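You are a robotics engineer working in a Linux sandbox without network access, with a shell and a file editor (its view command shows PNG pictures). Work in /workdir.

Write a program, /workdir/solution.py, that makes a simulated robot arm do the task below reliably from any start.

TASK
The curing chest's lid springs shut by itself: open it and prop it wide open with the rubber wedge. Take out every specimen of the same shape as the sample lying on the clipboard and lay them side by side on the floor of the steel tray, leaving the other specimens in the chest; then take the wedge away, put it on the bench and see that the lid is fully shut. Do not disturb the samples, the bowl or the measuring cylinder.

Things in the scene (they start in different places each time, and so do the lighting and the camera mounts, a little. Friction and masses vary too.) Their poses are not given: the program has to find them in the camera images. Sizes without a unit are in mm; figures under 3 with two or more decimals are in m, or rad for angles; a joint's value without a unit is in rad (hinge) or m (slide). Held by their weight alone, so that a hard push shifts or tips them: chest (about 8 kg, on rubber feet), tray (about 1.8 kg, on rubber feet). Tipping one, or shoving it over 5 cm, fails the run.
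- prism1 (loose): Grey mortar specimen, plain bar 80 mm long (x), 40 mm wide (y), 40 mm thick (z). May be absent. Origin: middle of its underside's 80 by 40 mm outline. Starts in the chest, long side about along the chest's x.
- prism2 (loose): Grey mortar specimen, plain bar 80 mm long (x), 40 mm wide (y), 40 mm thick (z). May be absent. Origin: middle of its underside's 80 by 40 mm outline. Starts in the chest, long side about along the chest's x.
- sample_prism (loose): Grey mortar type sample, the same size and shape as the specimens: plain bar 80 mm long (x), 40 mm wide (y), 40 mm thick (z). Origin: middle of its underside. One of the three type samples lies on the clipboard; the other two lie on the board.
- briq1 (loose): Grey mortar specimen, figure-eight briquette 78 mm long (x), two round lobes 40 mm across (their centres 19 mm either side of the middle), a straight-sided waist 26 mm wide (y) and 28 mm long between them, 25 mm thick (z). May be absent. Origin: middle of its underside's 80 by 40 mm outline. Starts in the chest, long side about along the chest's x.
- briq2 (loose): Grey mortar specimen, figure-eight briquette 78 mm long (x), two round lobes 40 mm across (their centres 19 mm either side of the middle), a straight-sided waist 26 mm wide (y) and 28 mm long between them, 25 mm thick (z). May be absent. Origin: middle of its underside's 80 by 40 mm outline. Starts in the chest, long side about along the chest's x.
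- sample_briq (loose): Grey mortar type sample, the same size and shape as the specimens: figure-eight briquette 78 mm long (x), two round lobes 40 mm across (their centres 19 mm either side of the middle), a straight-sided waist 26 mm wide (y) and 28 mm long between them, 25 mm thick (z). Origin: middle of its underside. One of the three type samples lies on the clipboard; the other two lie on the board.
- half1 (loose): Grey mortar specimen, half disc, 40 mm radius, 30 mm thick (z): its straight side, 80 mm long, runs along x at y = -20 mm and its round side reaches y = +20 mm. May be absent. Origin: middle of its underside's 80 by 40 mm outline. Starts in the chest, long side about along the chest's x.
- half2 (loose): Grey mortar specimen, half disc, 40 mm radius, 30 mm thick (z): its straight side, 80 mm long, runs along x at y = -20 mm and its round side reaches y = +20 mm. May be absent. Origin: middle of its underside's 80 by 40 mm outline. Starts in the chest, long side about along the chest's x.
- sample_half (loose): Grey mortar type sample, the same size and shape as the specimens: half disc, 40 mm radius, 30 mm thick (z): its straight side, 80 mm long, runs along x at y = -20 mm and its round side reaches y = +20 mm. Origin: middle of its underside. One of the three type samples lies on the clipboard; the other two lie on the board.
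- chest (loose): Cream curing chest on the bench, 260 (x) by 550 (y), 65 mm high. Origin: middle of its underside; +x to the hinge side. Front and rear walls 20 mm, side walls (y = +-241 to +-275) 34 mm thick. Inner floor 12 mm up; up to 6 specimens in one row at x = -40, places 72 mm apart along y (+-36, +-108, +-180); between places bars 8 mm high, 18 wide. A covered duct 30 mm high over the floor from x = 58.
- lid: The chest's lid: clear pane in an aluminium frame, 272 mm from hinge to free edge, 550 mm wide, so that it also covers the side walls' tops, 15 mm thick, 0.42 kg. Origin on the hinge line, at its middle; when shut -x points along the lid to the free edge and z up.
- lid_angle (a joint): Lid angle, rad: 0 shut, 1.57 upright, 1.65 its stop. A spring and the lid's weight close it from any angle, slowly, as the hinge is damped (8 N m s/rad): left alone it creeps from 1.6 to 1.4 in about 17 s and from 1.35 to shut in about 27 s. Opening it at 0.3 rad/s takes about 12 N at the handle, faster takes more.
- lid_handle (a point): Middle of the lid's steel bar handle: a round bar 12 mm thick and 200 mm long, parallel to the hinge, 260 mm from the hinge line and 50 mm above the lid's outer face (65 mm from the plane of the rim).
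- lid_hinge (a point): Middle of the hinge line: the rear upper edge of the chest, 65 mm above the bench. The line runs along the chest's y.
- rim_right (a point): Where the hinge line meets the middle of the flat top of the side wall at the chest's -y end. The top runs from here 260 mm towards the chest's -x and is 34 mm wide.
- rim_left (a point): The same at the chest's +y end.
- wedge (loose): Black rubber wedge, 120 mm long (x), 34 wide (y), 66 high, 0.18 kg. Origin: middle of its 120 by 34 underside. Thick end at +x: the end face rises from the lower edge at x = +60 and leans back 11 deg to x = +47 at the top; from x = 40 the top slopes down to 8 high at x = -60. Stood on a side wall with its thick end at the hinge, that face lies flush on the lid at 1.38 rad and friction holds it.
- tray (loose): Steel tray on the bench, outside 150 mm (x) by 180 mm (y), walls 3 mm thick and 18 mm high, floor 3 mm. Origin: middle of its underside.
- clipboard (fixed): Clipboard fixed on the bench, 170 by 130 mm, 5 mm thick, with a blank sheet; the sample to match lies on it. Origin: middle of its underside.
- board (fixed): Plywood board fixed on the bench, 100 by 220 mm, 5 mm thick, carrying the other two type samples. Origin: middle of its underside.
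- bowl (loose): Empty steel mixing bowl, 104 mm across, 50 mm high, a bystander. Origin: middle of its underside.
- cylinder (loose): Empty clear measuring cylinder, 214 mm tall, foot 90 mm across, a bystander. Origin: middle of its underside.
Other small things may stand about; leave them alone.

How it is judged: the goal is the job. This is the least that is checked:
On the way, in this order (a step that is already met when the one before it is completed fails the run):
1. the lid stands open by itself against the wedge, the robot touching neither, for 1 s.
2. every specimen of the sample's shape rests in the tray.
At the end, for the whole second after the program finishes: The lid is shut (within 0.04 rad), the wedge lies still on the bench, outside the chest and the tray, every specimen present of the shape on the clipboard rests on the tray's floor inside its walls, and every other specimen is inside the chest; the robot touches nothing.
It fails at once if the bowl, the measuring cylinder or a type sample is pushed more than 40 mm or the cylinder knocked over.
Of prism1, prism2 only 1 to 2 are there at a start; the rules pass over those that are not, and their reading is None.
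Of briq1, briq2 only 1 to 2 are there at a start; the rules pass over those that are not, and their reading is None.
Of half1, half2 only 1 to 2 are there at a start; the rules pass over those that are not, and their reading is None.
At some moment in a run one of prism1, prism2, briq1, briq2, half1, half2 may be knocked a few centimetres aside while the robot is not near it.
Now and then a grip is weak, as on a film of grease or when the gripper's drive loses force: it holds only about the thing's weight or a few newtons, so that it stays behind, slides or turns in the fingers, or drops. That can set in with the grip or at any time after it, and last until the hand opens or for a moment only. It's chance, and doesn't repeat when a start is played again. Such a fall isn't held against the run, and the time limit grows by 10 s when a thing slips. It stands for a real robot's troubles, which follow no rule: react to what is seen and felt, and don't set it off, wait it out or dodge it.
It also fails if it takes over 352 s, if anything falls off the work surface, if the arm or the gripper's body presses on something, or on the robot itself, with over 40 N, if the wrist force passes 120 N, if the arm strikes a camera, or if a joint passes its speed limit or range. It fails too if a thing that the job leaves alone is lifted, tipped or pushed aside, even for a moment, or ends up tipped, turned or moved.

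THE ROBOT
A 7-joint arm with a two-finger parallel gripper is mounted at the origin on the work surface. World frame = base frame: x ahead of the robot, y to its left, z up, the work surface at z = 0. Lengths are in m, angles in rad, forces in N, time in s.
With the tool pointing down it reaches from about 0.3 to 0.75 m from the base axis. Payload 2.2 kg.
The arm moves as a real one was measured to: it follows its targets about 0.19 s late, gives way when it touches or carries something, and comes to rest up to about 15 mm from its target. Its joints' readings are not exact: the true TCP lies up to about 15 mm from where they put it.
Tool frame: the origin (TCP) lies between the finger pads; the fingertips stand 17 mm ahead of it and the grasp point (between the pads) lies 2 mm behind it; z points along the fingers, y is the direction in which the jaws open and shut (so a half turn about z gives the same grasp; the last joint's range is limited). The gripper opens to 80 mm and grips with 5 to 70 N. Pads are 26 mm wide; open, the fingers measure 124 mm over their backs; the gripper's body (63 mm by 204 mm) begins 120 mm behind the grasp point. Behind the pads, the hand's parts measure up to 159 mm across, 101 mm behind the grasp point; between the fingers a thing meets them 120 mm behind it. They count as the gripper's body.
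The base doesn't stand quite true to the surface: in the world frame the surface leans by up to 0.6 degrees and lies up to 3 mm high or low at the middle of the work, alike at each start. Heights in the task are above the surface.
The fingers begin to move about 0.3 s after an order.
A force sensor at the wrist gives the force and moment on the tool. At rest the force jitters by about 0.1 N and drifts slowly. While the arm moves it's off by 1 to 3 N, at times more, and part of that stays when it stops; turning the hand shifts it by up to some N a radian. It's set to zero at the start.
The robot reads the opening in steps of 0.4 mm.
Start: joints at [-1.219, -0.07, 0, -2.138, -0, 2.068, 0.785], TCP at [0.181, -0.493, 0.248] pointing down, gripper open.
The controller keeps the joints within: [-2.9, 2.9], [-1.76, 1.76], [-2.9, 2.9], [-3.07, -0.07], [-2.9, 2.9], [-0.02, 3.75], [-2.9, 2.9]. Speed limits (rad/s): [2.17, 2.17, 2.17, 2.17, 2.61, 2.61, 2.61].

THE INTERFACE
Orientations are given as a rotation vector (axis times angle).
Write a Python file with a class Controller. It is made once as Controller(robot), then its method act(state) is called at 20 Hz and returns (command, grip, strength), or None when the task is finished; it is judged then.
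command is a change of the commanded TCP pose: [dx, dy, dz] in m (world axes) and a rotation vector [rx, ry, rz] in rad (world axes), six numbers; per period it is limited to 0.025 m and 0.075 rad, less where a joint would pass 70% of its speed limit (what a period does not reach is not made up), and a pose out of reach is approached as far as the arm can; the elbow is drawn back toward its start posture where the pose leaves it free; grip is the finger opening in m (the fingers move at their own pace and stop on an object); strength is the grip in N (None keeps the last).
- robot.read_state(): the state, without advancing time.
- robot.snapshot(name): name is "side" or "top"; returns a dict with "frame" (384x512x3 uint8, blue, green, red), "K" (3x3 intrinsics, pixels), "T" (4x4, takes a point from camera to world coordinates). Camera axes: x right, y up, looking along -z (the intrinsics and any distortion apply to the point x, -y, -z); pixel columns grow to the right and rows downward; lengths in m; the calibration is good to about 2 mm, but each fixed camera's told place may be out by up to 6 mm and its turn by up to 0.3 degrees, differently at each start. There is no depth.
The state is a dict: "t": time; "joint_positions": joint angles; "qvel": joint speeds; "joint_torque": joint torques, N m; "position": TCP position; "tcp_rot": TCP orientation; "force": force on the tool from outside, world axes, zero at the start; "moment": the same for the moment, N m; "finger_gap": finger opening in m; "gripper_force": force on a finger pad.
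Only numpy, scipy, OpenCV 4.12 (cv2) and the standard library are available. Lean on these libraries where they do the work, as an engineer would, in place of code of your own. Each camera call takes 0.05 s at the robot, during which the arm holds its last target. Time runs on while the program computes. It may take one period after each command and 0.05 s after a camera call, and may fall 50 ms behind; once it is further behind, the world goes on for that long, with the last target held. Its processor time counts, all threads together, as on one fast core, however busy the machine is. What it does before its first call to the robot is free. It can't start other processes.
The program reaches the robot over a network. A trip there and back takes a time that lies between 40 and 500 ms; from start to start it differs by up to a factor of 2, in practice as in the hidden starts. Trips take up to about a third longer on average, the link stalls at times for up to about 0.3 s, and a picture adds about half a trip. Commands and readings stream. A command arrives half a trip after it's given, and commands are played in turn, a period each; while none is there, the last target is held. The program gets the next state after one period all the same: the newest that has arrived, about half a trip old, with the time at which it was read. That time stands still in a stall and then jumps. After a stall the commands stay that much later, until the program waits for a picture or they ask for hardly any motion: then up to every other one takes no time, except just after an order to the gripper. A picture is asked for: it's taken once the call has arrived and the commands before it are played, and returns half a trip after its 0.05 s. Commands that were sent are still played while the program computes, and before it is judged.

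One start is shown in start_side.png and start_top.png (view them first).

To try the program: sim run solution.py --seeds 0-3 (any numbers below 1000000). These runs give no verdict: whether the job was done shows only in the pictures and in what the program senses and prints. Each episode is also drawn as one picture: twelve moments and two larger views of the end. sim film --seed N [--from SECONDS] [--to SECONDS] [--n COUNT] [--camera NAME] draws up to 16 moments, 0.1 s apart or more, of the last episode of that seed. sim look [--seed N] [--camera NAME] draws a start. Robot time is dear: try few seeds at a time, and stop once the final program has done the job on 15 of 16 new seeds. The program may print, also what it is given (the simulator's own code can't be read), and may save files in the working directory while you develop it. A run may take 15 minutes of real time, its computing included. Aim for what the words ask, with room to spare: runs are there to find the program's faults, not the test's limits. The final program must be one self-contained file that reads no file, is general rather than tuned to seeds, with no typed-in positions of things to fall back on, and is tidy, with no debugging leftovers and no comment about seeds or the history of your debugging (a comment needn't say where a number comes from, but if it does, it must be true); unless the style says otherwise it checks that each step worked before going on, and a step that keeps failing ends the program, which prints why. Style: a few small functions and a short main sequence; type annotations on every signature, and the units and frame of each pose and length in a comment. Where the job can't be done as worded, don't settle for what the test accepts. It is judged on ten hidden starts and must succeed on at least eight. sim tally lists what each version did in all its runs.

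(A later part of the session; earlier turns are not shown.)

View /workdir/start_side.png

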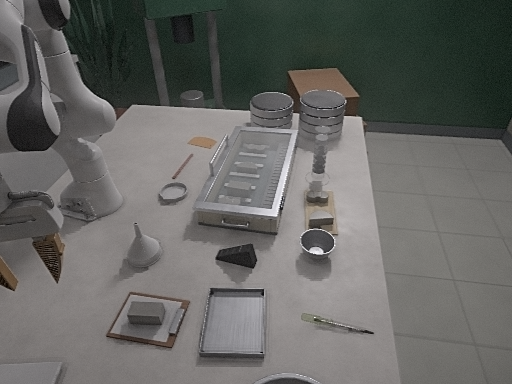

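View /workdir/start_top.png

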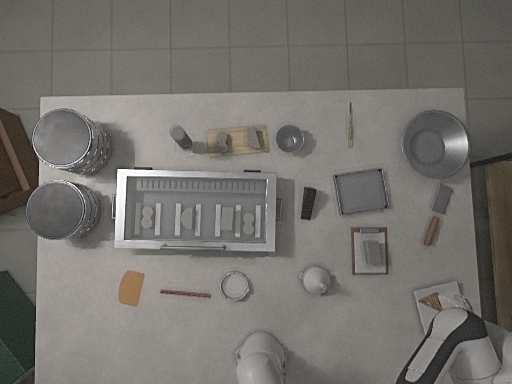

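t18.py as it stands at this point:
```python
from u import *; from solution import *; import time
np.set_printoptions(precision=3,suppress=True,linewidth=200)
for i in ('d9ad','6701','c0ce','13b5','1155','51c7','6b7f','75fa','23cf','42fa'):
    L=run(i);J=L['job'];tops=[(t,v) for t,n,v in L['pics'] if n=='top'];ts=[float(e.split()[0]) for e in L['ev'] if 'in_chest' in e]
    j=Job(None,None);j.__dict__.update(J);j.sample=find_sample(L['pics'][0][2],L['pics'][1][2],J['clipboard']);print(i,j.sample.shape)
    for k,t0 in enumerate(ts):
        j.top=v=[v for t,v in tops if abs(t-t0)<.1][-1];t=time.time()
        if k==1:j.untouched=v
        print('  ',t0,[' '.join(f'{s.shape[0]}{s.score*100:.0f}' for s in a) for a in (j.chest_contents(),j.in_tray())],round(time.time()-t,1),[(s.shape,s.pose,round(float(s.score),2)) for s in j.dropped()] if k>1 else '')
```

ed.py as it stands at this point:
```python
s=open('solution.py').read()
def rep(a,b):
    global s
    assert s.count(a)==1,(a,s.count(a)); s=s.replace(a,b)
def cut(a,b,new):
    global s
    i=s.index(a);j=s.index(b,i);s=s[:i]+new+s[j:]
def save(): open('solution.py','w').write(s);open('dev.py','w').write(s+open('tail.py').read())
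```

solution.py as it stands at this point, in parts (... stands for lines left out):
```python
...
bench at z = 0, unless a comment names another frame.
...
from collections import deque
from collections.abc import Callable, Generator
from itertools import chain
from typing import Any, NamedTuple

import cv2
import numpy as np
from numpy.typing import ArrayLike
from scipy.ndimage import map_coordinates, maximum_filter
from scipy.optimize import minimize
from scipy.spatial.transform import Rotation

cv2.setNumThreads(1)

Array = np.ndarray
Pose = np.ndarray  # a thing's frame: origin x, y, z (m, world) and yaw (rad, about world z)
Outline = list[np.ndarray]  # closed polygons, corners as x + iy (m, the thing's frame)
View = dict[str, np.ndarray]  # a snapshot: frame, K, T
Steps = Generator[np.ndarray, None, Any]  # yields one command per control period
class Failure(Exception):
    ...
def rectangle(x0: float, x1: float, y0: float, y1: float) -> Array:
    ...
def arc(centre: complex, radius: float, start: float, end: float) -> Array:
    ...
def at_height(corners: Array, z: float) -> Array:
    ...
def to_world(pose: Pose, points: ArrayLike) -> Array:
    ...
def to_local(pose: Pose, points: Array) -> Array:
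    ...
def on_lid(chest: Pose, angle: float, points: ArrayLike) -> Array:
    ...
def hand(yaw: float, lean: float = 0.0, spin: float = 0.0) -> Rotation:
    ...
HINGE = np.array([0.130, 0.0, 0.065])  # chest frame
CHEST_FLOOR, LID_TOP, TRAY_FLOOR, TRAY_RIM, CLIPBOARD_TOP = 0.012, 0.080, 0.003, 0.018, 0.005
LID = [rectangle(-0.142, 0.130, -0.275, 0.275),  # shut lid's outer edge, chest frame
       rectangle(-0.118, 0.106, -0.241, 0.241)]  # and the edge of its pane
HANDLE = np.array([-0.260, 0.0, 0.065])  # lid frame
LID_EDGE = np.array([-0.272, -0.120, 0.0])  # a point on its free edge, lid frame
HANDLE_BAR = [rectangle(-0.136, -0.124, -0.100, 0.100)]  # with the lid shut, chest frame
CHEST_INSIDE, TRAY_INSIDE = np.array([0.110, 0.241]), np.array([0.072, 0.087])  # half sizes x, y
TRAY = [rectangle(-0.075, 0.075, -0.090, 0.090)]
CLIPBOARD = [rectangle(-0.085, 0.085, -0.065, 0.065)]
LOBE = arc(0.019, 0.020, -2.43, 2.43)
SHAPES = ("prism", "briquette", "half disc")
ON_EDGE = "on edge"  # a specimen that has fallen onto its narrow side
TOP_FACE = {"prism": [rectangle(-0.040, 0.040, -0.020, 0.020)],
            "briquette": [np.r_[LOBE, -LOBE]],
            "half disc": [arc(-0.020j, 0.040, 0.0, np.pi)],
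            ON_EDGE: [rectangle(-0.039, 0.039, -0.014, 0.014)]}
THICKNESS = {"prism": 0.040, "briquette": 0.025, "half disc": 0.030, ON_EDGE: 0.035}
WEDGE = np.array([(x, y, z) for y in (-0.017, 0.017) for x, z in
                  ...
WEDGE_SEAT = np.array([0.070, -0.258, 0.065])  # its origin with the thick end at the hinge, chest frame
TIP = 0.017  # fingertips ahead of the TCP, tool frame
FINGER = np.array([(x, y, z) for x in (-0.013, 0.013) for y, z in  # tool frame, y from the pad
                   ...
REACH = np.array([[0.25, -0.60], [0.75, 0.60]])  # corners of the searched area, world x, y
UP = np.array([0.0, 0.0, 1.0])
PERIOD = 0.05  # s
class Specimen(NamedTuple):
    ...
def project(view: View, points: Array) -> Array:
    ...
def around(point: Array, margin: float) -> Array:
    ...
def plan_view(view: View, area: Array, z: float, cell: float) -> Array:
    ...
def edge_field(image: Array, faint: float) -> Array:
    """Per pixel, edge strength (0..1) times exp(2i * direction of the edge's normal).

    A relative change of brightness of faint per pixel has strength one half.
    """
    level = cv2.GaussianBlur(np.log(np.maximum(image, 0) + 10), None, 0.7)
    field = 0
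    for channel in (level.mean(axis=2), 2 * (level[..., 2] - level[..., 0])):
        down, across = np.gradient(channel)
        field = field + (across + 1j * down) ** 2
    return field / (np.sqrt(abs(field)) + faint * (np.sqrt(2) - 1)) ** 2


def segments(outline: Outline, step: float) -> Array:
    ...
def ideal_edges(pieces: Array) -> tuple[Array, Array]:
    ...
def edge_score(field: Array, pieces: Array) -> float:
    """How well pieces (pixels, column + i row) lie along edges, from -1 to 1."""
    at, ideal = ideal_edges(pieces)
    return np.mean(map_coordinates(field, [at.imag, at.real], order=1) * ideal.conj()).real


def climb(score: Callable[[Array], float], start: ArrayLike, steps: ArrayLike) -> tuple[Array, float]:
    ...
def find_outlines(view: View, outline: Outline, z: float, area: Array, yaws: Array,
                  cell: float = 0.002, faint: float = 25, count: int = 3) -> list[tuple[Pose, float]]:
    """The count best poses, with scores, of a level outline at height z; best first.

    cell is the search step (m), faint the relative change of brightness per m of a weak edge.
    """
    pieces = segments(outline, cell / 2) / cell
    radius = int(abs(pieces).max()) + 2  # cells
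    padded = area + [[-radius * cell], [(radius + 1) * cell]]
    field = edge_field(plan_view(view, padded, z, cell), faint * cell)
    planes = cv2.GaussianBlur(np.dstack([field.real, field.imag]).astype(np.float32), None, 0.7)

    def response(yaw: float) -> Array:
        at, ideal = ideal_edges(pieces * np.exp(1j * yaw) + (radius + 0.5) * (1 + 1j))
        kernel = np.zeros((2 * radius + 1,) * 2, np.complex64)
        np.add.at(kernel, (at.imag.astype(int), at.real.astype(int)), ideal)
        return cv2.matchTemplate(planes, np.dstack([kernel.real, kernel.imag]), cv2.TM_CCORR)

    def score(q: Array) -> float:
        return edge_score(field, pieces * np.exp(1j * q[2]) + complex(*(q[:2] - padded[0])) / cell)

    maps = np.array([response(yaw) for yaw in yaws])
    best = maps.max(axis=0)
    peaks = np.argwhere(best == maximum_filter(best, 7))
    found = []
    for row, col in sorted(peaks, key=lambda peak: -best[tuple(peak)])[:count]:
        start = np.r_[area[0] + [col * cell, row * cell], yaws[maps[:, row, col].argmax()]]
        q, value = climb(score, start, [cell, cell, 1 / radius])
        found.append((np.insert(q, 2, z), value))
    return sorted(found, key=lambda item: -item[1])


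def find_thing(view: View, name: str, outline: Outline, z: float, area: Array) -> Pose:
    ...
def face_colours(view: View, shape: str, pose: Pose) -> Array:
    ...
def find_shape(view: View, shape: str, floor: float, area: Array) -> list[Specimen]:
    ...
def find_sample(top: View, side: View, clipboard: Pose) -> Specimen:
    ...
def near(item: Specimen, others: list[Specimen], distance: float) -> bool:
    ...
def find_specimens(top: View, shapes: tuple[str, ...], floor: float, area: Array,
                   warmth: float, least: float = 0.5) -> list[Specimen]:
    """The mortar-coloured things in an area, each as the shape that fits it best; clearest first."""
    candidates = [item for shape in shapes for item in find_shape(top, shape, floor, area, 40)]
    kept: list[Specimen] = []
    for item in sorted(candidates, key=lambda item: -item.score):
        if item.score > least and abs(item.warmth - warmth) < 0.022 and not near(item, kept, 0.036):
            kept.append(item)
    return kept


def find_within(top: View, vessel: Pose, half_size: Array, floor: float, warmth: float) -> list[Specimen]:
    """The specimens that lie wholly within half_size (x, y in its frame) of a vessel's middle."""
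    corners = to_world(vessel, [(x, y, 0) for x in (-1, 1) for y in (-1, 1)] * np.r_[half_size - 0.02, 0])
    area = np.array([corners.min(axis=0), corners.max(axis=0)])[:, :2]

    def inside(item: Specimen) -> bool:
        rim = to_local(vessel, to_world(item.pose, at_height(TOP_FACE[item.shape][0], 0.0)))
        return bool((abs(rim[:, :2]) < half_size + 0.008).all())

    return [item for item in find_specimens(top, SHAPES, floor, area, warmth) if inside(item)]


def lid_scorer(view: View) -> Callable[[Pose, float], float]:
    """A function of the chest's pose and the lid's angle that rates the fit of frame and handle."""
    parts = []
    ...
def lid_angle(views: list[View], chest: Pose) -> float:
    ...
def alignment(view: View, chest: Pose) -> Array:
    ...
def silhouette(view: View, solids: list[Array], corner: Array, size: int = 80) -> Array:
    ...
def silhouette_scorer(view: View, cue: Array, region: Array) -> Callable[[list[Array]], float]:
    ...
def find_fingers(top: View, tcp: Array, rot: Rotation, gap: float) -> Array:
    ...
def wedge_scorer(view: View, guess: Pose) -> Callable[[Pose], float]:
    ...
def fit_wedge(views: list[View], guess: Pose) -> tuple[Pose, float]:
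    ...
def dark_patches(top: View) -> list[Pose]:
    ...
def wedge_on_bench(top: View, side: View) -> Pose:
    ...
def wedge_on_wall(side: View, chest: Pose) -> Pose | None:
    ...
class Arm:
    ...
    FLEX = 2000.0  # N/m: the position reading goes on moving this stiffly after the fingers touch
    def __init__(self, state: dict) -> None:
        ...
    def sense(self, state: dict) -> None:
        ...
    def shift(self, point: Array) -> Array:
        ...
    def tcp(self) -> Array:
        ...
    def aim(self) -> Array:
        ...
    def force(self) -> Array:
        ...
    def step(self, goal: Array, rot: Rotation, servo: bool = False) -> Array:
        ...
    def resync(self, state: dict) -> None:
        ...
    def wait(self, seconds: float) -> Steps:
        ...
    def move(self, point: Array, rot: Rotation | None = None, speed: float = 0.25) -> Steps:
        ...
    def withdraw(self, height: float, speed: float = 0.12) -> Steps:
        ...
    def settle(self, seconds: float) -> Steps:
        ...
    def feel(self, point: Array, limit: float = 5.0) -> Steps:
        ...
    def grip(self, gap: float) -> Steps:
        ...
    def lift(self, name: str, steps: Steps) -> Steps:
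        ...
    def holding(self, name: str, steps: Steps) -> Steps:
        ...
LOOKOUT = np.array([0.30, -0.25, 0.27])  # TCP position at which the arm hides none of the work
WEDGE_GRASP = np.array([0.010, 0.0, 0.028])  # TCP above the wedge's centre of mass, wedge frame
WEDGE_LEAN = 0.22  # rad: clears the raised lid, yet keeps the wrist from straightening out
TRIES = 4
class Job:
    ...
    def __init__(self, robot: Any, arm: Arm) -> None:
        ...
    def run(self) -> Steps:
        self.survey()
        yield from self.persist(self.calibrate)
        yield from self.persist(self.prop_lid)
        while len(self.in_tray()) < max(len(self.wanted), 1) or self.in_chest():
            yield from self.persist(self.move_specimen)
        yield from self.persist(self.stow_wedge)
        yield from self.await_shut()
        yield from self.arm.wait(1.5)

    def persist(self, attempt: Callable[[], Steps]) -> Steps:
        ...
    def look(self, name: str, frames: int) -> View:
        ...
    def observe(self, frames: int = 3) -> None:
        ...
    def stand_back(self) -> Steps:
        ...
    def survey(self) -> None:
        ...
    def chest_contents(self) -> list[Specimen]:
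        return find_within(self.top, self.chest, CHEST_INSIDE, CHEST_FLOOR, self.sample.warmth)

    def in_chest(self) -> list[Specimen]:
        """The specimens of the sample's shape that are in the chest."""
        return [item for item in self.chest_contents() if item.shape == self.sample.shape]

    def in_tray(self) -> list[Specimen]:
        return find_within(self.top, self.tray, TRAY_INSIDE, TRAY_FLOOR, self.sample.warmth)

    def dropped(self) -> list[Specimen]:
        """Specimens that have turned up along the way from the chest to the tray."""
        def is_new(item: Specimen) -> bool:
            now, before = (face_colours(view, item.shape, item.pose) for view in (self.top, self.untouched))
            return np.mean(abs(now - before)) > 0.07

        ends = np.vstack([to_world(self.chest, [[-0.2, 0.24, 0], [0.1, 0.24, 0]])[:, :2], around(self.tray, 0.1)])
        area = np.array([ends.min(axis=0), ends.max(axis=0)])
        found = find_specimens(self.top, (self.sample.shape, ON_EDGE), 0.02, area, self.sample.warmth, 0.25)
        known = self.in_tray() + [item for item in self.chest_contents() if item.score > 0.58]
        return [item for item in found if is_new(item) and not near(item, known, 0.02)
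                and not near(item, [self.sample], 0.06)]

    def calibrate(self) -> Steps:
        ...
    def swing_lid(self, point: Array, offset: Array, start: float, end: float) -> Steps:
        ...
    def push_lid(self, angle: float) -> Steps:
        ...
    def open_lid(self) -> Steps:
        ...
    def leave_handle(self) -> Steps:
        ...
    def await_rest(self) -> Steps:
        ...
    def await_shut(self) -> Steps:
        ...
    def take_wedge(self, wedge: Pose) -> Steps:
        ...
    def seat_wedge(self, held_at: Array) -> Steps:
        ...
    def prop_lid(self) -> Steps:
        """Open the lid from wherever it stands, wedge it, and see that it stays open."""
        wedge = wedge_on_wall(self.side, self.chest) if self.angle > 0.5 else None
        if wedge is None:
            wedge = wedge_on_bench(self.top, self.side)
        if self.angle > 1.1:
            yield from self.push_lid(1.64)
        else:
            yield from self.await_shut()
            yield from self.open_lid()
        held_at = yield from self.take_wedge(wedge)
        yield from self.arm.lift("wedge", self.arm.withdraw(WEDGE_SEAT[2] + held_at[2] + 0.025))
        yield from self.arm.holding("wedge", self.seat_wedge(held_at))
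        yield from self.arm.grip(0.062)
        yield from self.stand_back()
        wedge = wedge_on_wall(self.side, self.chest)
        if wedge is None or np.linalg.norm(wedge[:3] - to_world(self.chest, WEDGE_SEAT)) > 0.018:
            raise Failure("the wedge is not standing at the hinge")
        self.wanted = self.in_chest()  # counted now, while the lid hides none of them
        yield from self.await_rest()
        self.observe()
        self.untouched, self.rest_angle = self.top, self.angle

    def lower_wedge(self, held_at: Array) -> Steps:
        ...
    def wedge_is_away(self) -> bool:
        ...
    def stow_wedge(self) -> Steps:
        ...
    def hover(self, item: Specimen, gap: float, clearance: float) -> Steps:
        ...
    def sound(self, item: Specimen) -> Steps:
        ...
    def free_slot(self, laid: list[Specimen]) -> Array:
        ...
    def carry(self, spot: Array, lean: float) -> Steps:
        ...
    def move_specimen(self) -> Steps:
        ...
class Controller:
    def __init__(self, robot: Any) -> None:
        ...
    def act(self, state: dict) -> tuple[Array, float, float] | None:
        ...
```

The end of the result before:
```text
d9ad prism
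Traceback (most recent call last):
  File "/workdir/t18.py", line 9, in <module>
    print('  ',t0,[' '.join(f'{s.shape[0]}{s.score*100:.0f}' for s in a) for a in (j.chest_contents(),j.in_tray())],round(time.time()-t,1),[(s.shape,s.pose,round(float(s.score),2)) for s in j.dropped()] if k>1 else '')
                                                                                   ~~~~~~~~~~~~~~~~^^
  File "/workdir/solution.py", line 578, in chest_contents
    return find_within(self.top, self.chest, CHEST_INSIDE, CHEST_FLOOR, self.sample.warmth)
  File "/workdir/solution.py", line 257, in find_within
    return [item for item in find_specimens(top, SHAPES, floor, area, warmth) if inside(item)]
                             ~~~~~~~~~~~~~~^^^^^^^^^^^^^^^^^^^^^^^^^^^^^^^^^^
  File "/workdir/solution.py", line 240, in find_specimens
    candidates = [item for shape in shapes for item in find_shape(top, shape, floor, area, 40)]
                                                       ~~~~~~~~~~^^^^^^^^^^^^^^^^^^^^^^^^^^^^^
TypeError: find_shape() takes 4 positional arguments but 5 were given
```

```bash
cd /workdir; sed -i 's/floor, area, 40)/floor, area)/' solution.py; python3 t18.py
```

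```text
d9ad prism
   59.5 ['h71 p71 p71 b69', ''] 2.9 
   102.5 ['p78 p76 h73 b65', ''] 2.8 
   121.5 ['p77 p77 h68 b65', ''] 3.0 []
   149.9 ['p77 h72 b64', ''] 3.0 [('prism', array([ 0.53 , -0.193,  0.06 ,  0.086]), 0.53)]
   173.4 ['h65 b64', 'p55'] 4.2 [('prism', array([ 0.53 , -0.192,  0.06 ,  0.095]), 0.54)]
   204.1 ['h66 b64', 'p64 p64'] 3.5 []
6701 half disc
   84.4 ['b82 b81 p73 h70', ''] 4.3 
   130.8 ['b82 p69 h67', ''] 3.4 
   154.3 ['b82 p67', ''] 3.4 [('half disc', array([ 0.435, -0.224,  0.05 ,  3.887]), 0.27)]
   161.0 ['b81 p70', ''] 3.0 [('half disc', array([ 0.435, -0.224,  0.05 ,  3.89 ]), 0.28)]
   167.6 ['b81 p69', ''] 4.0 [('half disc', array([ 0.436, -0.223,  0.05 ,  3.896]), 0.29)]
c0ce prism
   82.9 ['b84 b83 p81 h80', ''] 3.3 
   134.7 ['b84 b82 p81 h79', ''] 3.1 
   154.8 ['h79 b75', ''] 3.8 [('on edge', array([0.475, 0.012, 0.055, 3.034]), 0.74)]
   176.5 ['h79 b76 p70 b56', ''] 3.8 [('prism', array([0.476, 0.036, 0.06 , 3.002]), 0.42)]
   199.2 ['h79 b71 b65', ''] 4.5 [('prism', array([ 0.451, -0.062,  0.06 ,  0.135]), 0.65)]
   226.3 ['h80 b70 b66', 'p66'] 4.7 [('on edge', array([ 0.503, -0.075,  0.055,  0.111]), 0.29)]
13b5 briquette
   62.4 ['h83 b82 h78 p76 b69 p64', ''] 4.6 
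   79.9 ['h83 b81 h78 p77 b66 p65', ''] 4.7 
   97.7 ['h83 h78 p77 b71 b67 p65', ''] 4.7 []
   129.4 ['h83 h79 p76 b66 p65', 'b59'] 5.0 []
   153.9 ['h82 h77 p77 p62', 'b64 b60'] 4.6 []
1155 briquette
   54.4 ['p81 p80 h68 b62', ''] 4.2 
   106.0 ['p79 p72 h69 b59', ''] 4.2 
   132.5 ['p78 p72 h68', 'b65'] 4.1 []
51c7 half disc
   55.1 ['h81 p76 b75 p72', ''] 3.8 
   106.9 ['h80 b76 p74 p72', ''] 4.1 
   130.2 ['b76 p73 p66', 'h68'] 4.1 []
6b7f half disc
   53.6 ['b86 b84 h79 p79 p76', ''] 4.2 
   101.7 ['b86 b83 p80 h79 p76', ''] 3.9 
   127.8 ['b87 b83 p79 p75', 'h66'] 3.8 []
75fa prism
   52.9 ['h85 h82 b78 p71 p70', ''] 4.8 
   102.8 ['h85 h82 b81 p70 p59', ''] 3.9 
   127.5 ['h85 h83 b81 p61', 'p56'] 3.7 []
   153.5 ['h85 h82 b81', 'p67 p59'] 4.3 []
23cf half disc
   53.6 ['p85 b80 h79 b61', ''] 3.6 
   100.3 ['p85 b83 h76 b68', ''] 4.3 
   128.3 ['p85 b83 b68', 'h64'] 4.1 [('on edge', array([0.459, 0.445, 0.055, 0.047]), 0.34)]
42fa half disc
   53.0 ['h83 b83 h79 p77 b77 p73', ''] 4.6 
   94.7 ['h83 b83 h79 b78 p78 p73', ''] 5.0 
   119.1 ['b83 h78 p78 b77 p73', 'h77'] 4.7 []
   144.2 ['b83 b78 p77 p75', 'h81 h74'] 4.4 []
```

```bash
cd /workdir; python3 - <<'E'
from ed import *
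rep('import map_coordinates, maximum_filter','import maximum_filter')
rep('    return field / (np.sqrt(abs(field)) + faint * (np.sqrt(2) - 1)) ** 2','    return (field / (np.sqrt(abs(field)) + faint * (np.sqrt(2) - 1)) ** 2).astype(np.complex64)\n\n\ndef planes(image: Array) -> Array:\n    """A complex64 image as the two-channel float image that OpenCV takes."""\n    return image[..., None].view(np.float32)')
rep('''    return np.mean(map_coordinates(field, [at.imag, at.real], order=1) * ideal.conj()).real''','''    seen = cv2.remap(planes(field), planes(at[None].astype(np.complex64)), None, cv2.INTER_LINEAR)
    return np.mean(seen.view(np.complex64).ravel() * ideal.conj()).real''')
rep('planes = cv2.GaussianBlur(np.dstack([field.real, field.imag]).astype(np.float32), None, 0.7)','blurred = cv2.GaussianBlur(planes(field), None, 0.7)')
rep('matchTemplate(planes, np.dstack([kernel.real, kernel.imag]),','matchTemplate(blurred, planes(kernel),')
rep('warmth: float, least: float = 0.5)','warmth: float, least: float)')
rep('''"""The mortar-coloured things in an area, each as the shape that fits it best; clearest first."""''','''"""Things of that warmth scoring over least, each as the shape that fits best; clearest first."""''')
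rep('half_size: Array, floor: float, warmth: float) -> list','half_size: Array, floor: float,\n                warmth: float, least: float) -> list')
rep('floor, area, warmth) if','floor, area, warmth, least) if')
rep('CHEST_FLOOR, self.sample.warmth)','CHEST_FLOOR, self.sample.warmth, 0.5)');rep('TRAY_FLOOR, self.sample.warmth)','TRAY_FLOOR, self.sample.warmth, 0.42)')
rep('while len(self.in_tray()) < max(len(self.wanted), 1) or self.in_chest():','while not self.all_moved():')
rep('''    def dropped(self''','''    def all_moved(self) -> bool:
        return (len(self.in_tray()) >= max(len(self.wanted), 1)
                and not any(item.score > 0.58 for item in self.in_chest()))

    def dropped(self''')
cut('        wedge = wedge_on_wall(self.side, self.chest) if','            yield from self.push_lid(1.64)','''        on_wall = wedge_on_wall(self.side, self.chest) if self.angle > 0.8 else None
        wedge = wedge_on_bench(self.top, self.side) if on_wall is None else on_wall
        if self.angle > 1.2 or on_wall is not None:
''')
save()
E
python3 t18.py | head -22; cat -n solution.py | sed -n '1,100p;365,900p' | cut -c8-; awk 'length>110' solution.py | wc -l
```

```text
d9ad prism
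   59.5 ['h71 p71 p71 b69', ''] 3.8 
   102.5 ['p78 p76 h73 b65', ''] 3.8 
   121.5 ['p77 p77 h68 b65', ''] 3.6 []
   149.9 ['p77 h72 b64', ''] 3.9 [('prism', array([ 0.53 , -0.193,  0.06 ,  0.085]), 0.53)]
   173.4 ['h65 b64', 'p55'] 3.5 [('prism', array([ 0.53 , -0.192,  0.06 ,  0.095]), 0.54)]
   204.1 ['h66 b64', 'p64 p64'] 3.8 []
6701 half disc
   84.4 ['b82 b81 p73 h70', ''] 3.7 
   130.8 ['b82 p69 h67', ''] 4.1 
   154.3 ['b82 p67', ''] 3.3 [('half disc', array([ 0.435, -0.223,  0.05 ,  3.893]), 0.27)]
   161.0 ['b81 p70', ''] 3.7 [('half disc', array([ 0.435, -0.224,  0.05 ,  3.891]), 0.28)]
   167.6 ['b81 p69', ''] 3.9 [('half disc', array([ 0.436, -0.223,  0.05 ,  3.894]), 0.3)]
c0ce prism
   82.9 ['b84 b83 p81 h80', ''] 2.9 
   134.7 ['b84 b82 p81 h79', ''] 2.8 
   154.8 ['h79 b75', ''] 2.9 [('on edge', array([0.475, 0.012, 0.055, 3.029]), 0.74)]
   176.5 ['h79 b76 p70 b56', ''] 2.8 [('prism', array([0.476, 0.036, 0.06 , 3.012]), 0.42)]
   199.2 ['h79 b71 b65', ''] 2.7 [('prism', array([ 0.451, -0.062,  0.06 ,  0.134]), 0.65)]
   226.3 ['h80 b70 b66', 'p66'] 3.1 [('on edge', array([ 0.503, -0.075,  0.055,  0.112]), 0.29)]
13b5 briquette
   62.4 ['h83 b82 h78 p76 b69 p64', ''] 3.8 
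"""Prop the curing chest open, move the specimens that match the sample to the tray, shut it.

Units are m, rad, N and s. Points are in the world frame as the top camera sees it, with the
bench at z = 0, unless a comment names another frame.
"""
from collections import deque
from collections.abc import Callable, Generator
from itertools import chain
from typing import Any, NamedTuple

import cv2
import numpy as np
from numpy.typing import ArrayLike
from scipy.ndimage import maximum_filter
from scipy.optimize import minimize
from scipy.spatial.transform import Rotation

cv2.setNumThreads(1)

Array = np.ndarray
Pose = np.ndarray  # a thing's frame: origin x, y, z (m, world) and yaw (rad, about world z)
Outline = list[np.ndarray]  # closed polygons, corners as x + iy (m, the thing's frame)
View = dict[str, np.ndarray]  # a snapshot: frame, K, T
Steps = Generator[np.ndarray, None, Any]  # yields one command per control period


class Failure(Exception):
    """A step could not be done; the message says why."""


# ---------------------------------------------------------------- geometry

def rectangle(x0: float, x1: float, y0: float, y1: float) -> Array:
    return np.array([x0 + 1j * y0, x1 + 1j * y0, x1 + 1j * y1, x0 + 1j * y1])


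def arc(centre: complex, radius: float, start: float, end: float) -> Array:
    return centre + radius * np.exp(1j * np.linspace(start, end, 30))


def at_height(corners: Array, z: float) -> Array:
    """Points x + iy as rows of (x, y, z)."""
    return np.c_[corners.real.ravel(), corners.imag.ravel(), np.full(corners.size, z)]


def to_world(pose: Pose, points: ArrayLike) -> Array:
    return Rotation.from_euler("z", pose[3]).apply(points) + pose[:3]


def to_local(pose: Pose, points: Array) -> Array:
    return Rotation.from_euler("z", -pose[3]).apply(points - pose[:3])


def on_lid(chest: Pose, angle: float, points: ArrayLike) -> Array:
    """World positions of points given in the lid's frame, with the lid open by angle."""
    return to_world(chest, Rotation.from_euler("y", angle).apply(points) + HINGE)


def hand(yaw: float, lean: float = 0.0, spin: float = 0.0) -> Rotation:
    """Tool pointing down, fingers leaning toward heading yaw; the jaws cross it at spin 0."""
    return Rotation.from_euler("ZYZ", [yaw, -lean, spin]) * Rotation.from_euler("x", np.pi)


# Sizes: m, each in the thing's own frame unless another is named.
HINGE = np.array([0.130, 0.0, 0.065])  # chest frame
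CHEST_FLOOR, LID_TOP, TRAY_FLOOR, TRAY_RIM, CLIPBOARD_TOP = 0.012, 0.080, 0.003, 0.018, 0.005
LID = [rectangle(-0.142, 0.130, -0.275, 0.275),  # shut lid's outer edge, chest frame
       rectangle(-0.118, 0.106, -0.241, 0.241)]  # and the edge of its pane
HANDLE = np.array([-0.260, 0.0, 0.065])  # lid frame
LID_EDGE = np.array([-0.272, -0.120, 0.0])  # a point on its free edge, lid frame
HANDLE_BAR = [rectangle(-0.136, -0.124, -0.100, 0.100)]  # with the lid shut, chest frame
CHEST_INSIDE, TRAY_INSIDE = np.array([0.110, 0.241]), np.array([0.072, 0.087])  # half sizes x, y
TRAY = [rectangle(-0.075, 0.075, -0.090, 0.090)]
CLIPBOARD = [rectangle(-0.085, 0.085, -0.065, 0.065)]
LOBE = arc(0.019, 0.020, -2.43, 2.43)
SHAPES = ("prism", "briquette", "half disc")
ON_EDGE = "on edge"  # a specimen that has fallen onto its narrow side
TOP_FACE = {"prism": [rectangle(-0.040, 0.040, -0.020, 0.020)],
            "briquette": [np.r_[LOBE, -LOBE]],
            "half disc": [arc(-0.020j, 0.040, 0.0, np.pi)],
            ON_EDGE: [rectangle(-0.039, 0.039, -0.014, 0.014)]}
THICKNESS = {"prism": 0.040, "briquette": 0.025, "half disc": 0.030, ON_EDGE: 0.035}
WEDGE = np.array([(x, y, z) for y in (-0.017, 0.017) for x, z in
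                  ((-0.060, 0), (0.060, 0), (0.047, 0.066), (0.040, 0.066), (-0.060, 0.008))])
WEDGE_SEAT = np.array([0.070, -0.258, 0.065])  # its origin with the thick end at the hinge, chest frame
TIP = 0.017  # fingertips ahead of the TCP, tool frame
FINGER = np.array([(x, y, z) for x in (-0.013, 0.013) for y, z in  # tool frame, y from the pad
                   ((0, TIP), (0.002, TIP), (0.037, -0.060), (0.037, -0.100), (0, -0.100))])
REACH = np.array([[0.25, -0.60], [0.75, 0.60]])  # corners of the searched area, world x, y
UP = np.array([0.0, 0.0, 1.0])
PERIOD = 0.05  # s


# ---------------------------------------------------------------- vision

class Specimen(NamedTuple):
    shape: str
    pose: Pose  # middle of its top face
    score: float  # up to 1 for a crisp outline around a plain face
    warmth: float  # log(red / blue) of that face
    return fit_wedge([top], pose)[0]


def wedge_on_wall(side: View, chest: Pose) -> Pose | None:
    """Pose of the wedge if it stands on the chest's right wall."""
    poses = [np.r_[to_world(chest, WEDGE_SEAT - [back, 0, 0]), chest[3]]
             for back in np.arange(0, 0.14, 0.002)]
    scores = [wedge_scorer(side, pose)(pose) for pose in poses]
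    return poses[np.argmax(scores)] if max(scores) > 0.5 else None


# ---------------------------------------------------------------- arm

class Arm:
    """Motion and gripping, in the top camera's coordinates."""

    FLEX = 2000.0  # N/m: the position reading goes on moving this stiffly after the fingers touch

    def __init__(self, state: dict) -> None:
        self.state = state
        self.goal = state["position"].copy()  # wanted TCP position (m) as the robot reads it
        self.rot = Rotation.from_rotvec(state["tcp_rot"])  # commanded orientation, world axes
        self.trim = np.zeros(3)  # m, world axes, added to the goal against friction and sag
        self.trail = deque([self.goal], maxlen=10)  # the latest goals, which the arm lags behind
        self.recent = deque([state], maxlen=5)
        self.gap, self.strength = 0.08, 50.0  # m, N
        self.shifts: list[tuple[Array, Array]] = []  # (place, seen minus read TCP position there)

    def sense(self, state: dict) -> None:
        self.state = state
        self.recent.append(state)

    def shift(self, point: Array) -> Array:
        """Seen minus read TCP position near a point: linear through the two calibrated places."""
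        if not self.shifts:
            return np.zeros(3)
        (a, at_a), (b, at_b) = self.shifts
        return at_a + (at_b - at_a) * ((point - a) @ (b - a)) / np.sum((b - a) ** 2)

    @property
    def tcp(self) -> Array:
        """Where the TCP is."""
        return self.state["position"] + self.shift(self.state["position"])

    @property
    def aim(self) -> Array:
        """Where the TCP has been sent."""
        return self.goal + self.shift(self.goal)

    @property
    def force(self) -> Array:
        """Smoothed wrist force, world axes."""
        return np.median([state["force"] for state in self.recent], axis=0)

    def step(self, goal: Array, rot: Rotation, servo: bool = False) -> Array:
        """The command to the next goal; with servo it also trims away the error across the path."""
        path, error = goal - self.trail[0], goal - self.state["position"]
        trim = self.trim
        if servo:
            error -= path * (error @ path) / (path @ path + 1e-7)
            trim = np.clip(trim + 2.0 * PERIOD * np.clip(error, -0.006, 0.006), -0.025, 0.025)
        elif np.linalg.norm(path) > 0.08:
            trim = 0.9 * trim
        command = np.r_[goal - self.goal + trim - self.trim, (rot * self.rot.inv()).as_rotvec()]
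        self.goal, self.rot, self.trim = goal, rot, trim
        self.trail.append(goal)
        return command

    def resync(self, state: dict) -> None:
        """With the arm at rest, write off any motion that the controller has dropped."""
        rot = Rotation.from_rotvec(state["tcp_rot"])
        if np.linalg.norm(self.goal - state["position"]) > 0.014 or (rot * self.rot.inv()).magnitude() > 0.05:
            self.goal, self.rot = state["position"].copy(), rot

    def wait(self, seconds: float) -> Steps:
        for _ in range(round(seconds / PERIOD)):
            yield self.step(self.goal, self.rot)

    def move(self, point: Array, rot: Rotation | None = None, speed: float = 0.25) -> Steps:
        """Go straight to a point at a mean speed (m/s); slow moves are held on their line."""
        start, start_rot = self.goal, self.rot
        path = point - self.aim
        path -= self.shift(start + path) - self.shift(start)
        turn = np.zeros(3) if rot is None else (rot * start_rot.inv()).as_rotvec()
        seconds = 0.25 + max(np.linalg.norm(path) / speed, np.linalg.norm(turn) / 0.8)
        for phase in np.linspace(0, np.pi, round(seconds / PERIOD) + 1)[1:]:
            share = (1 - np.cos(phase)) / 2
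            yield self.step(start + share * path, Rotation.from_rotvec(share * turn) * start_rot,
                            speed < 0.1)

    def withdraw(self, height: float, speed: float = 0.12) -> Steps:
        """Draw the hand back along its fingers until the TCP is at least at that height."""
        back = self.rot.apply(-UP)
        yield from self.move(self.aim + back * max(height - self.aim[2], 0) / back[2], speed=speed)

    def settle(self, seconds: float) -> Steps:
        """Bring the TCP within 2 mm of the goal, taking at most that long."""
        close = 0
        for _ in range(round(seconds / PERIOD)):
            close = close + 1 if abs(self.goal - self.state["position"]).max() < 0.002 else 0
            if close == 3:
                return
            yield self.step(self.goal, self.rot, True)

    def feel(self, point: Array, limit: float = 5.0) -> Steps:
        """Creep toward a point until limit (N) resists; returns the TCP at first touch, or None."""
        start, rest, length = self.goal, self.force, np.linalg.norm(point - self.aim)
        ahead = (point - self.aim) / length
        for run in np.arange(0, length + 0.010, 0.001):
            yield self.step(start + min(run, length) * ahead, self.rot, True)
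            push = (rest - self.force) @ ahead
            if push > limit:
                contact = self.tcp - ahead * push / self.FLEX
                yield self.step(self.goal + ahead * ((contact - self.aim) @ ahead), self.rot)
                return contact
        return None

    def grip(self, gap: float) -> Steps:
        """Order a finger opening (m); wait until it is reached or the fingers squeeze something."""
        self.gap = gap
        for _ in range(round(2.0 / PERIOD)):
            squeezing = gap == 0 and self.state["gripper_force"] > 0.7 * self.strength
            if squeezing or abs(self.state["finger_gap"] - gap) < 0.003:
                break
            yield from self.wait(PERIOD)
        yield from self.wait(0.1)

    def lift(self, name: str, steps: Steps) -> Steps:
        """Run steps that lift a thing; if the grip fades meanwhile, put the thing back."""
        origin = self.aim
        for command in chain(steps, self.wait(0.2)):
            yield command
            if max(state["gripper_force"] for state in self.recent) < 0.5 * self.strength:
                if self.state["finger_gap"] > 0.02:
                    yield from self.move(self.tcp)
                    yield from self.feel(origin)
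                raise Failure(f"the grip on the {name} gave way")

    def holding(self, name: str, steps: Steps) -> Steps:
        """Run steps for as long as something stays between the fingers."""
        for command in steps:
            yield command
            if self.state["finger_gap"] < 0.004:
                raise Failure(f"the {name} is not in the fingers")


# ---------------------------------------------------------------- job

LOOKOUT = np.array([0.30, -0.25, 0.27])  # TCP position at which the arm hides none of the work
WEDGE_GRASP = np.array([0.010, 0.0, 0.028])  # TCP above the wedge's centre of mass, wedge frame
WEDGE_LEAN = 0.22  # rad: clears the raised lid, yet keeps the wrist from straightening out
TRIES = 4


class Job:
    """The steps of the task, with what has been seen so far."""

    def __init__(self, robot: Any, arm: Arm) -> None:
        self.robot, self.arm = robot, arm
        self.side_shift = np.zeros(3)  # m, brings the side camera into line with the top one

    def run(self) -> Steps:
        self.survey()
        yield from self.persist(self.calibrate)
        yield from self.persist(self.prop_lid)
        while not self.all_moved():
            yield from self.persist(self.move_specimen)
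        yield from self.persist(self.stow_wedge)
        yield from self.await_shut()
        yield from self.arm.wait(1.5)

    def persist(self, attempt: Callable[[], Steps]) -> Steps:
        """Try a step; after a failure let go, stand back, look again and repeat it."""
        for tries_left in reversed(range(TRIES)):
            try:
                return (yield from attempt())
            except Failure as failure:
                yield from self.arm.grip(min(self.arm.state["finger_gap"] + 0.016, 0.08))
                yield from self.stand_back()
                if not tries_left:
                    raise
                print(f"Trying again: {failure}.")

    # ---- looking

    def look(self, name: str, frames: int) -> View:
        shots = [self.robot.snapshot(name) for _ in range(frames)]
        mount = np.array(shots[0]["T"])
        if name == "side":
            mount[:3, 3] += self.side_shift
        frame = np.mean([shot["frame"] for shot in shots], axis=0, dtype=np.float32)
        return {"frame": frame, "K": shots[0]["K"], "T": mount}

    def observe(self, frames: int = 3) -> None:
        """Take new pictures and read the lid's angle from them."""
        self.top, self.side = self.look("top", frames), self.look("side", 1)
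        self.angle = lid_angle([self.top, self.side], self.chest)

    def stand_back(self) -> Steps:
        yield from self.arm.withdraw(0.19)
< truncated lines 323-328 >
...(self) -> None:
        """Find the chest, the tray, the wedge and the sample."""
        top, side = self.look("top", 3), self.look("side", 3)
        self.chest = find_thing(top, "chest", LID, LID_TOP, REACH)
        self.side_shift = alignment(side, self.chest)
        side["T"][:3, 3] += self.side_shift
        tray = find_thing(side, "tray", TRAY, TRAY_RIM, REACH)
        self.tray = (tray + find_thing(top, "tray", TRAY, TRAY_RIM, around(tray, 0.008))) / 2
        self.wedge_home = wedge_on_bench(top, side)
        self.clipboard = find_thing(top, "clipboard", CLIPBOARD, CLIPBOARD_TOP, REACH)
        self.sample = find_sample(top, side, self.clipboard)
        self.top, self.side = top, side
        self.angle = self.shut_angle = lid_angle([top, side], self.chest)

    def chest_contents(self) -> list[Specimen]:
        return find_within(self.top, self.chest, CHEST_INSIDE, CHEST_FLOOR, self.sample.warmth, 0.5)

    def in_chest(self) -> list[Specimen]:
        """The specimens of the sample's shape that are in the chest."""
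        return [item for item in self.chest_contents() if item.shape == self.sample.shape]

    def in_tray(self) -> list[Specimen]:
        return find_within(self.top, self.tray, TRAY_INSIDE, TRAY_FLOOR, self.sample.warmth, 0.42)

    def all_moved(self) -> bool:
        return (len(self.in_tray()) >= max(len(self.wanted), 1)
                and not any(item.score > 0.58 for item in self.in_chest()))

    def dropped(self) -> list[Specimen]:
        """Specimens that have turned up along the way from the chest to the tray."""
        def is_new(item: Specimen) -> bool:
            now, before = (face_colours(view, item.shape, item.pose) for view in (self.top, self.untouched))
            return np.mean(abs(now - before)) > 0.07

        ends = np.vstack([to_world(self.chest, [[-0.2, 0.24, 0], [0.1, 0.24, 0]])[:, :2], around(self.tray, 0.1)])
        area = np.array([ends.min(axis=0), ends.max(axis=0)])
        found = find_specimens(self.top, (self.sample.shape, ON_EDGE), 0.02, area, self.sample.warmth, 0.25)
        known = self.in_tray() + [item for item in self.chest_contents() if item.score > 0.58]
        return [item for item in found if is_new(item) and not near(item, known, 0.02)
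                and not near(item, [self.sample], 0.06)]

    def calibrate(self) -> Steps:
        """Measure the TCP's error over both ends of the lid: height by touch, the rest by sight."""
        arm, shifts = self.arm, []
        arm.gap = 0.08
        for y in (-0.22, 0.20):  # chest frame
            spot = to_world(self.chest, [0.0, y, LID_TOP + TIP])
            yield from arm.move(spot + 0.11 * UP, hand(self.chest[3], 0.55))
            yield from arm.wait(0.6)
            top, state = self.look("top", 2), self.robot.read_state()
            yield from arm.move(spot + 0.03 * UP, hand(self.chest[3]))
            yield from arm.wait(0.8)
            contact = yield from arm.feel(spot - 0.04 * UP, 6.0)
            if contact is None or abs(contact[2] - spot[2]) > 0.02:
                raise Failure("the lid is not felt where it is seen")
            rise = (spot - contact) * UP
            slide = find_fingers(top, state["position"] + rise,
                                 Rotation.from_rotvec(state["tcp_rot"]), state["finger_gap"])
            shifts.append((spot, rise + slide))
            yield from arm.move(spot + 0.05 * UP)
        arm.shifts = shifts

    # ---- the lid

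    def swing_lid(self, point: Array, offset: Array, start: float, end: float) -> Steps:
        """Follow a point (lid frame) from one lid angle to another, the TCP at an offset (world)."""
        angles = np.r_[np.linspace(start, start + 0.1, 16), np.arange(start + 0.1, end, 0.25 * PERIOD)]
        for angle in np.r_[angles, [end] * 16]:
            target = on_lid(self.chest, angle, point) + offset
            yield self.arm.step(target - self.arm.shift(target), self.arm.rot)

    def push_lid(self, angle: float) -> Steps:
        """Push the well opened lid up to an angle, with the fingers' sides on its free edge."""
        rot, start = hand(self.chest[3], 0.3), self.angle - 0.22
        offset = rot.apply([-0.013, 0.0, 0.020])
        yield from self.arm.move(on_lid(self.chest, start, LID_EDGE) + offset, rot)
        yield from self.swing_lid(LID_EDGE, offset, start, angle)
        yield from self.arm.move(to_world(self.chest, [0.0, -0.24, 0.27]), hand(self.chest[3], WEDGE_LEAN))

    def open_lid(self) -> Steps:
        """Open the shut lid by its handle and bring the hand back over its free edge."""
        arm, rot = self.arm, hand(self.chest[3], 0.27, np.pi / 2)
        handle, along = on_lid(self.chest, 0.0, HANDLE), rot.apply(UP)
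        arm.gap = 0.045
        yield from arm.withdraw(0.19)
        yield from arm.move(handle - 0.055 * along, rot)
        yield from arm.settle(1.0)
        yield from arm.move(handle + 0.006 * along, speed=0.06)
        yield from arm.settle(1.0)
        yield from arm.grip(0.0)
        try:
            yield from arm.holding("handle", self.swing_lid(HANDLE, 0.006 * along, 0.0, 1.65))
        except Failure:
            yield from self.leave_handle()
            raise
        yield from self.leave_handle()

    def leave_handle(self) -> Steps:
        yield from self.arm.grip(0.026)
        yield from self.arm.move(self.arm.aim - 0.08 * self.arm.rot.apply(UP))
        yield from self.arm.move(to_world(self.chest, [-0.06, -0.30, 0.40]), hand(self.chest[3], WEDGE_LEAN, 0.3))

    def await_rest(self) -> Steps:
        """Watch the lid sink onto the wedge and push it along until friction holds them both."""
        angles = [self.angle]
        while len(angles) < 3 or self.angle > 1.42 or angles[-3] - self.angle > 0.008:
            if self.angle < 0.8 or len(angles) > 30:
                raise Failure("the wedge does not hold the lid wide open")
            yield from self.arm.wait(2.5)
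            self.observe(1)
            angles.append(self.angle)

    def await_shut(self) -> Steps:
        deadline = self.arm.state["t"] + 70
        while self.angle > self.shut_angle + 0.018:
            if self.arm.state["t"] > deadline:
                raise Failure(f"the lid stays open by {self.angle:.2f} rad")
            yield from self.arm.wait(max(1.5, 8 * self.angle))
            self.observe(1)

    # ---- the wedge

    def take_wedge(self, wedge: Pose) -> Steps:
        """Close the fingers on the standing wedge; returns the TCP's position in the wedge's frame."""
        arm, rot, grasp = self.arm, hand(wedge[3], WEDGE_LEAN), to_world(wedge, WEDGE_GRASP)
        arm.gap = 0.062
        yield from arm.move(grasp - 0.08 * rot.apply(UP), rot)
        yield from arm.move(grasp, speed=0.07)
        yield from arm.settle(1.2)
        yield from arm.grip(0.0)
        return to_local(wedge, arm.tcp) * [1, 0, 1]

    def seat_wedge(self, held_at: Array) -> Steps:
        """Stand the held wedge on the right wall, its thick end against the foot of the lid."""
        arm, seat = self.arm, WEDGE_SEAT + held_at  # TCP position, chest frame
        yield from arm.move(to_world(self.chest, seat + [-0.025, 0, 0.025]), hand(self.chest[3], WEDGE_LEAN))
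        yield from arm.move(to_world(self.chest, seat + [-0.012, 0, 0.011]), speed=0.06)
        yield from arm.settle(0.8)
        yield from arm.feel(to_world(self.chest, seat + [0.02, 0, 0.011]), 3.0)
        contact = yield from arm.feel(arm.aim - 0.04 * UP, 6.0)
        if contact is None:
            raise Failure("the wall is not felt under the wedge")

    def prop_lid(self) -> Steps:
        """Open the lid from wherever it stands, wedge it, and see that it stays open."""
        on_wall = wedge_on_wall(self.side, self.chest) if self.angle > 0.8 else None
        wedge = wedge_on_bench(self.top, self.side) if on_wall is None else on_wall
        if self.angle > 1.2 or on_wall is not None:
            yield from self.push_lid(1.64)
        else:
            yield from self.await_shut()
            yield from self.open_lid()
        held_at = yield from self.take_wedge(wedge)
        yield from self.arm.lift("wedge", self.arm.withdraw(WEDGE_SEAT[2] + held_at[2] + 0.025))
        yield from self.arm.holding("wedge", self.seat_wedge(held_at))
        yield from self.arm.grip(0.062)
        yield from self.stand_back()
        wedge = wedge_on_wall(self.side, self.chest)
        if wedge is None or np.linalg.norm(wedge[:3] - to_world(self.chest, WEDGE_SEAT)) > 0.018:
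            raise Failure("the wedge is not standing at the hinge")
        self.wanted = self.in_chest()  # counted now, while the lid hides none of them
        yield from self.await_rest()
        self.observe()
        self.untouched, self.rest_angle = self.top, self.angle

    def lower_wedge(self, held_at: Array) -> Steps:
        """Stand the held wedge on the bench where it was found."""
        arm, spot = self.arm, to_world(self.wedge_home, held_at)
        yield from arm.move(spot + 0.087 * UP, hand(self.wedge_home[3], WEDGE_LEAN), 0.18)
        yield from arm.move(spot + 0.02 * UP, speed=0.09)
        yield from arm.wait(0.6)
        yield from arm.feel(spot - 0.03 * UP)

    def wedge_is_away(self) -> bool:
        """Whether the wedge is seen about where it was found, clear of the chest and the tray."""
        vessels = ((self.chest, CHEST_INSIDE + 0.04), (self.tray, TRAY_INSIDE + 0.01))
        return any(np.linalg.norm((patch - self.wedge_home)[:2]) < 0.2 and
                   all((abs(to_local(pose, patch[:3])[:2]) > half_size).any() for pose, half_size in vessels)
                   for patch in dark_patches(self.top))

    def stow_wedge(self) -> Steps:
        """Raise the lid off the wedge, and put the wedge on the bench while the lid sinks."""
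        wedge = wedge_on_wall(self.side, self.chest)
        if wedge is not None:
            yield from self.push_lid(1.48)
            held_at = yield from self.take_wedge(wedge)
            yield from self.arm.lift("wedge", self.arm.withdraw(self.arm.aim[2] + 0.025, 0.06))
            yield from self.arm.holding("wedge", self.lower_wedge(held_at))
            yield from self.arm.grip(0.062)
            yield from self.stand_back()
        if not self.wedge_is_away():
            raise Failure("the wedge is not seen on the bench")

    # ---- the specimens

    def hover(self, item: Specimen, gap: float, clearance: float) -> Steps:
        """Bring the fingertips that far above a specimen; returns the lean that avoids the lid."""
        arm = self.arm
        yaw = (item.pose[3] + np.pi / 2) % np.pi - np.pi / 2
        x, y, _ = to_local(self.chest, item.pose[:3])
        overhang = x + 0.078 - (HINGE[0] - 0.272 * np.cos(self.rest_angle))  # of the wrist's room, by the lid
        lean = np.clip(overhang / 0.27, 0.0, 0.3) if y > -0.38 else 0.0
        rot, spot = hand(yaw, lean), item.pose[:3] + (TIP + clearance) * UP
        arm.gap = gap
        if np.linalg.norm(spot - arm.aim) > 0.1:
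            yield from arm.move(spot - 0.07 * rot.apply(UP), rot)
        yield from arm.move(spot, rot, 0.09)
        yield from arm.grip(gap)
        yield from arm.settle(2.5)
        return lean

    def sound(self, item: Specimen) -> Steps:
        """Touch the top of a displaced specimen; returns it with its position corrected for height."""
        yield from self.hover(item, 0.006, 0.075)
        contact = yield from self.arm.feel(np.r_[item.pose[:2], 0.01], 4.0)
        if contact is None or contact[2] - TIP < 0.018:
            raise Failure("no specimen is felt where one is seen")
        yield from self.arm.move(self.arm.aim + 0.02 * UP, speed=0.06)
        camera = self.top["T"][:3, 3]
        ray = item.pose[:3] - camera
        position = camera + ray * (contact[2] - TIP - camera[2]) / ray[2]
        return item._replace(pose=np.r_[position, item.pose[3]])

    def free_slot(self, laid: list[Specimen]) -> Array:
        """A point on the tray's floor with room for the fingers beside the specimens laid there."""
        taken = [to_local(self.tray, item.pose[:3])[1] for item in laid]
        y = max((-0.037, 0.034, 0.044, -0.044),  # tray frame
                key=lambda y: min([0.062] + [abs(y - other) for other in taken]))
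        return to_world(self.tray, [0.0, y, TRAY_FLOOR])

    def carry(self, spot: Array, lean: float) -> Steps:
        """Take the held specimen past the wedge and set it down with the TCP at a spot."""
        arm = self.arm
        if to_local(self.chest, arm.aim)[1] > -0.34:
            yield from arm.move(to_world(self.chest, [-0.055, -0.34, arm.aim[2]]), hand(self.chest[3], lean))
        yield from arm.move(spot + 0.045 * UP, hand(self.tray[3], lean))
        yield from arm.move(spot + 0.02 * UP, speed=0.06)
        yield from arm.settle(0.8)
        yield from arm.feel(spot - 0.035 * UP)

    def move_specimen(self) -> Steps:
        """Move one specimen of the sample's shape to the tray and see that it lies there."""
        arm, laid, waiting = self.arm, self.in_tray(), self.in_chest() or self.dropped()
        if not waiting:
            yield from self.push_lid(1.6)  # it may be hidden under the lid's edge
            raise Failure("a specimen is missing from the tray and is not seen elsewhere")
        item = waiting[0]
        depth = min(THICKNESS[item.shape] - 0.011, 0.024)  # fingertips below its top, above the bars
        if not near(item, self.wanted, 0.008):
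            item, depth = (yield from self.sound(item)), min(depth + 0.002, 0.021)
        lean = yield from self.hover(item, 0.056, 0.014)
        grasp = item.pose[:3] - depth * UP + (0.013 * np.sin(lean) + TIP) * UP
        grasp -= (TIP - depth / 2) * arm.rot.apply(UP) * [1, 1, 0]
        contact = yield from arm.feel(grasp, 4.0)
        if contact is None:
            yield from arm.settle(1.0)
        elif contact[2] - grasp[2] > depth - 0.007:
            raise Failure("the fingers find no room beside the specimen")
        yield from arm.grip(0.0)
        height = arm.tcp[2] - item.pose[2] + THICKNESS[item.shape]  # TCP above its underside
        yield from arm.lift("specimen", arm.withdraw(max(0.097 + height, arm.aim[2] + 0.06), 0.08))
        yield from arm.holding("specimen", self.carry(self.free_slot(laid) + height * UP, lean))
        yield from arm.grip(0.054)
        yield from self.stand_back()
        if len(self.in_tray()) <= len(laid):
            raise Failure("the specimen is not seen in the tray")


class Controller:
    def __init__(self, robot: Any) -> None:
        self.arm = Arm(robot.read_state())
        self.steps = Job(robot, self.arm).run()

    def act(self, state: dict) -> tuple[Array, float, float] | None:
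        self.arm.sense(state)
        try:
            command = next(self.steps, None)
        except Failure as failure:
            print(f"Stopped: {failure}.")
            return None
        return None if command is None else (command, self.arm.gap, self.arm.strength)
2
```

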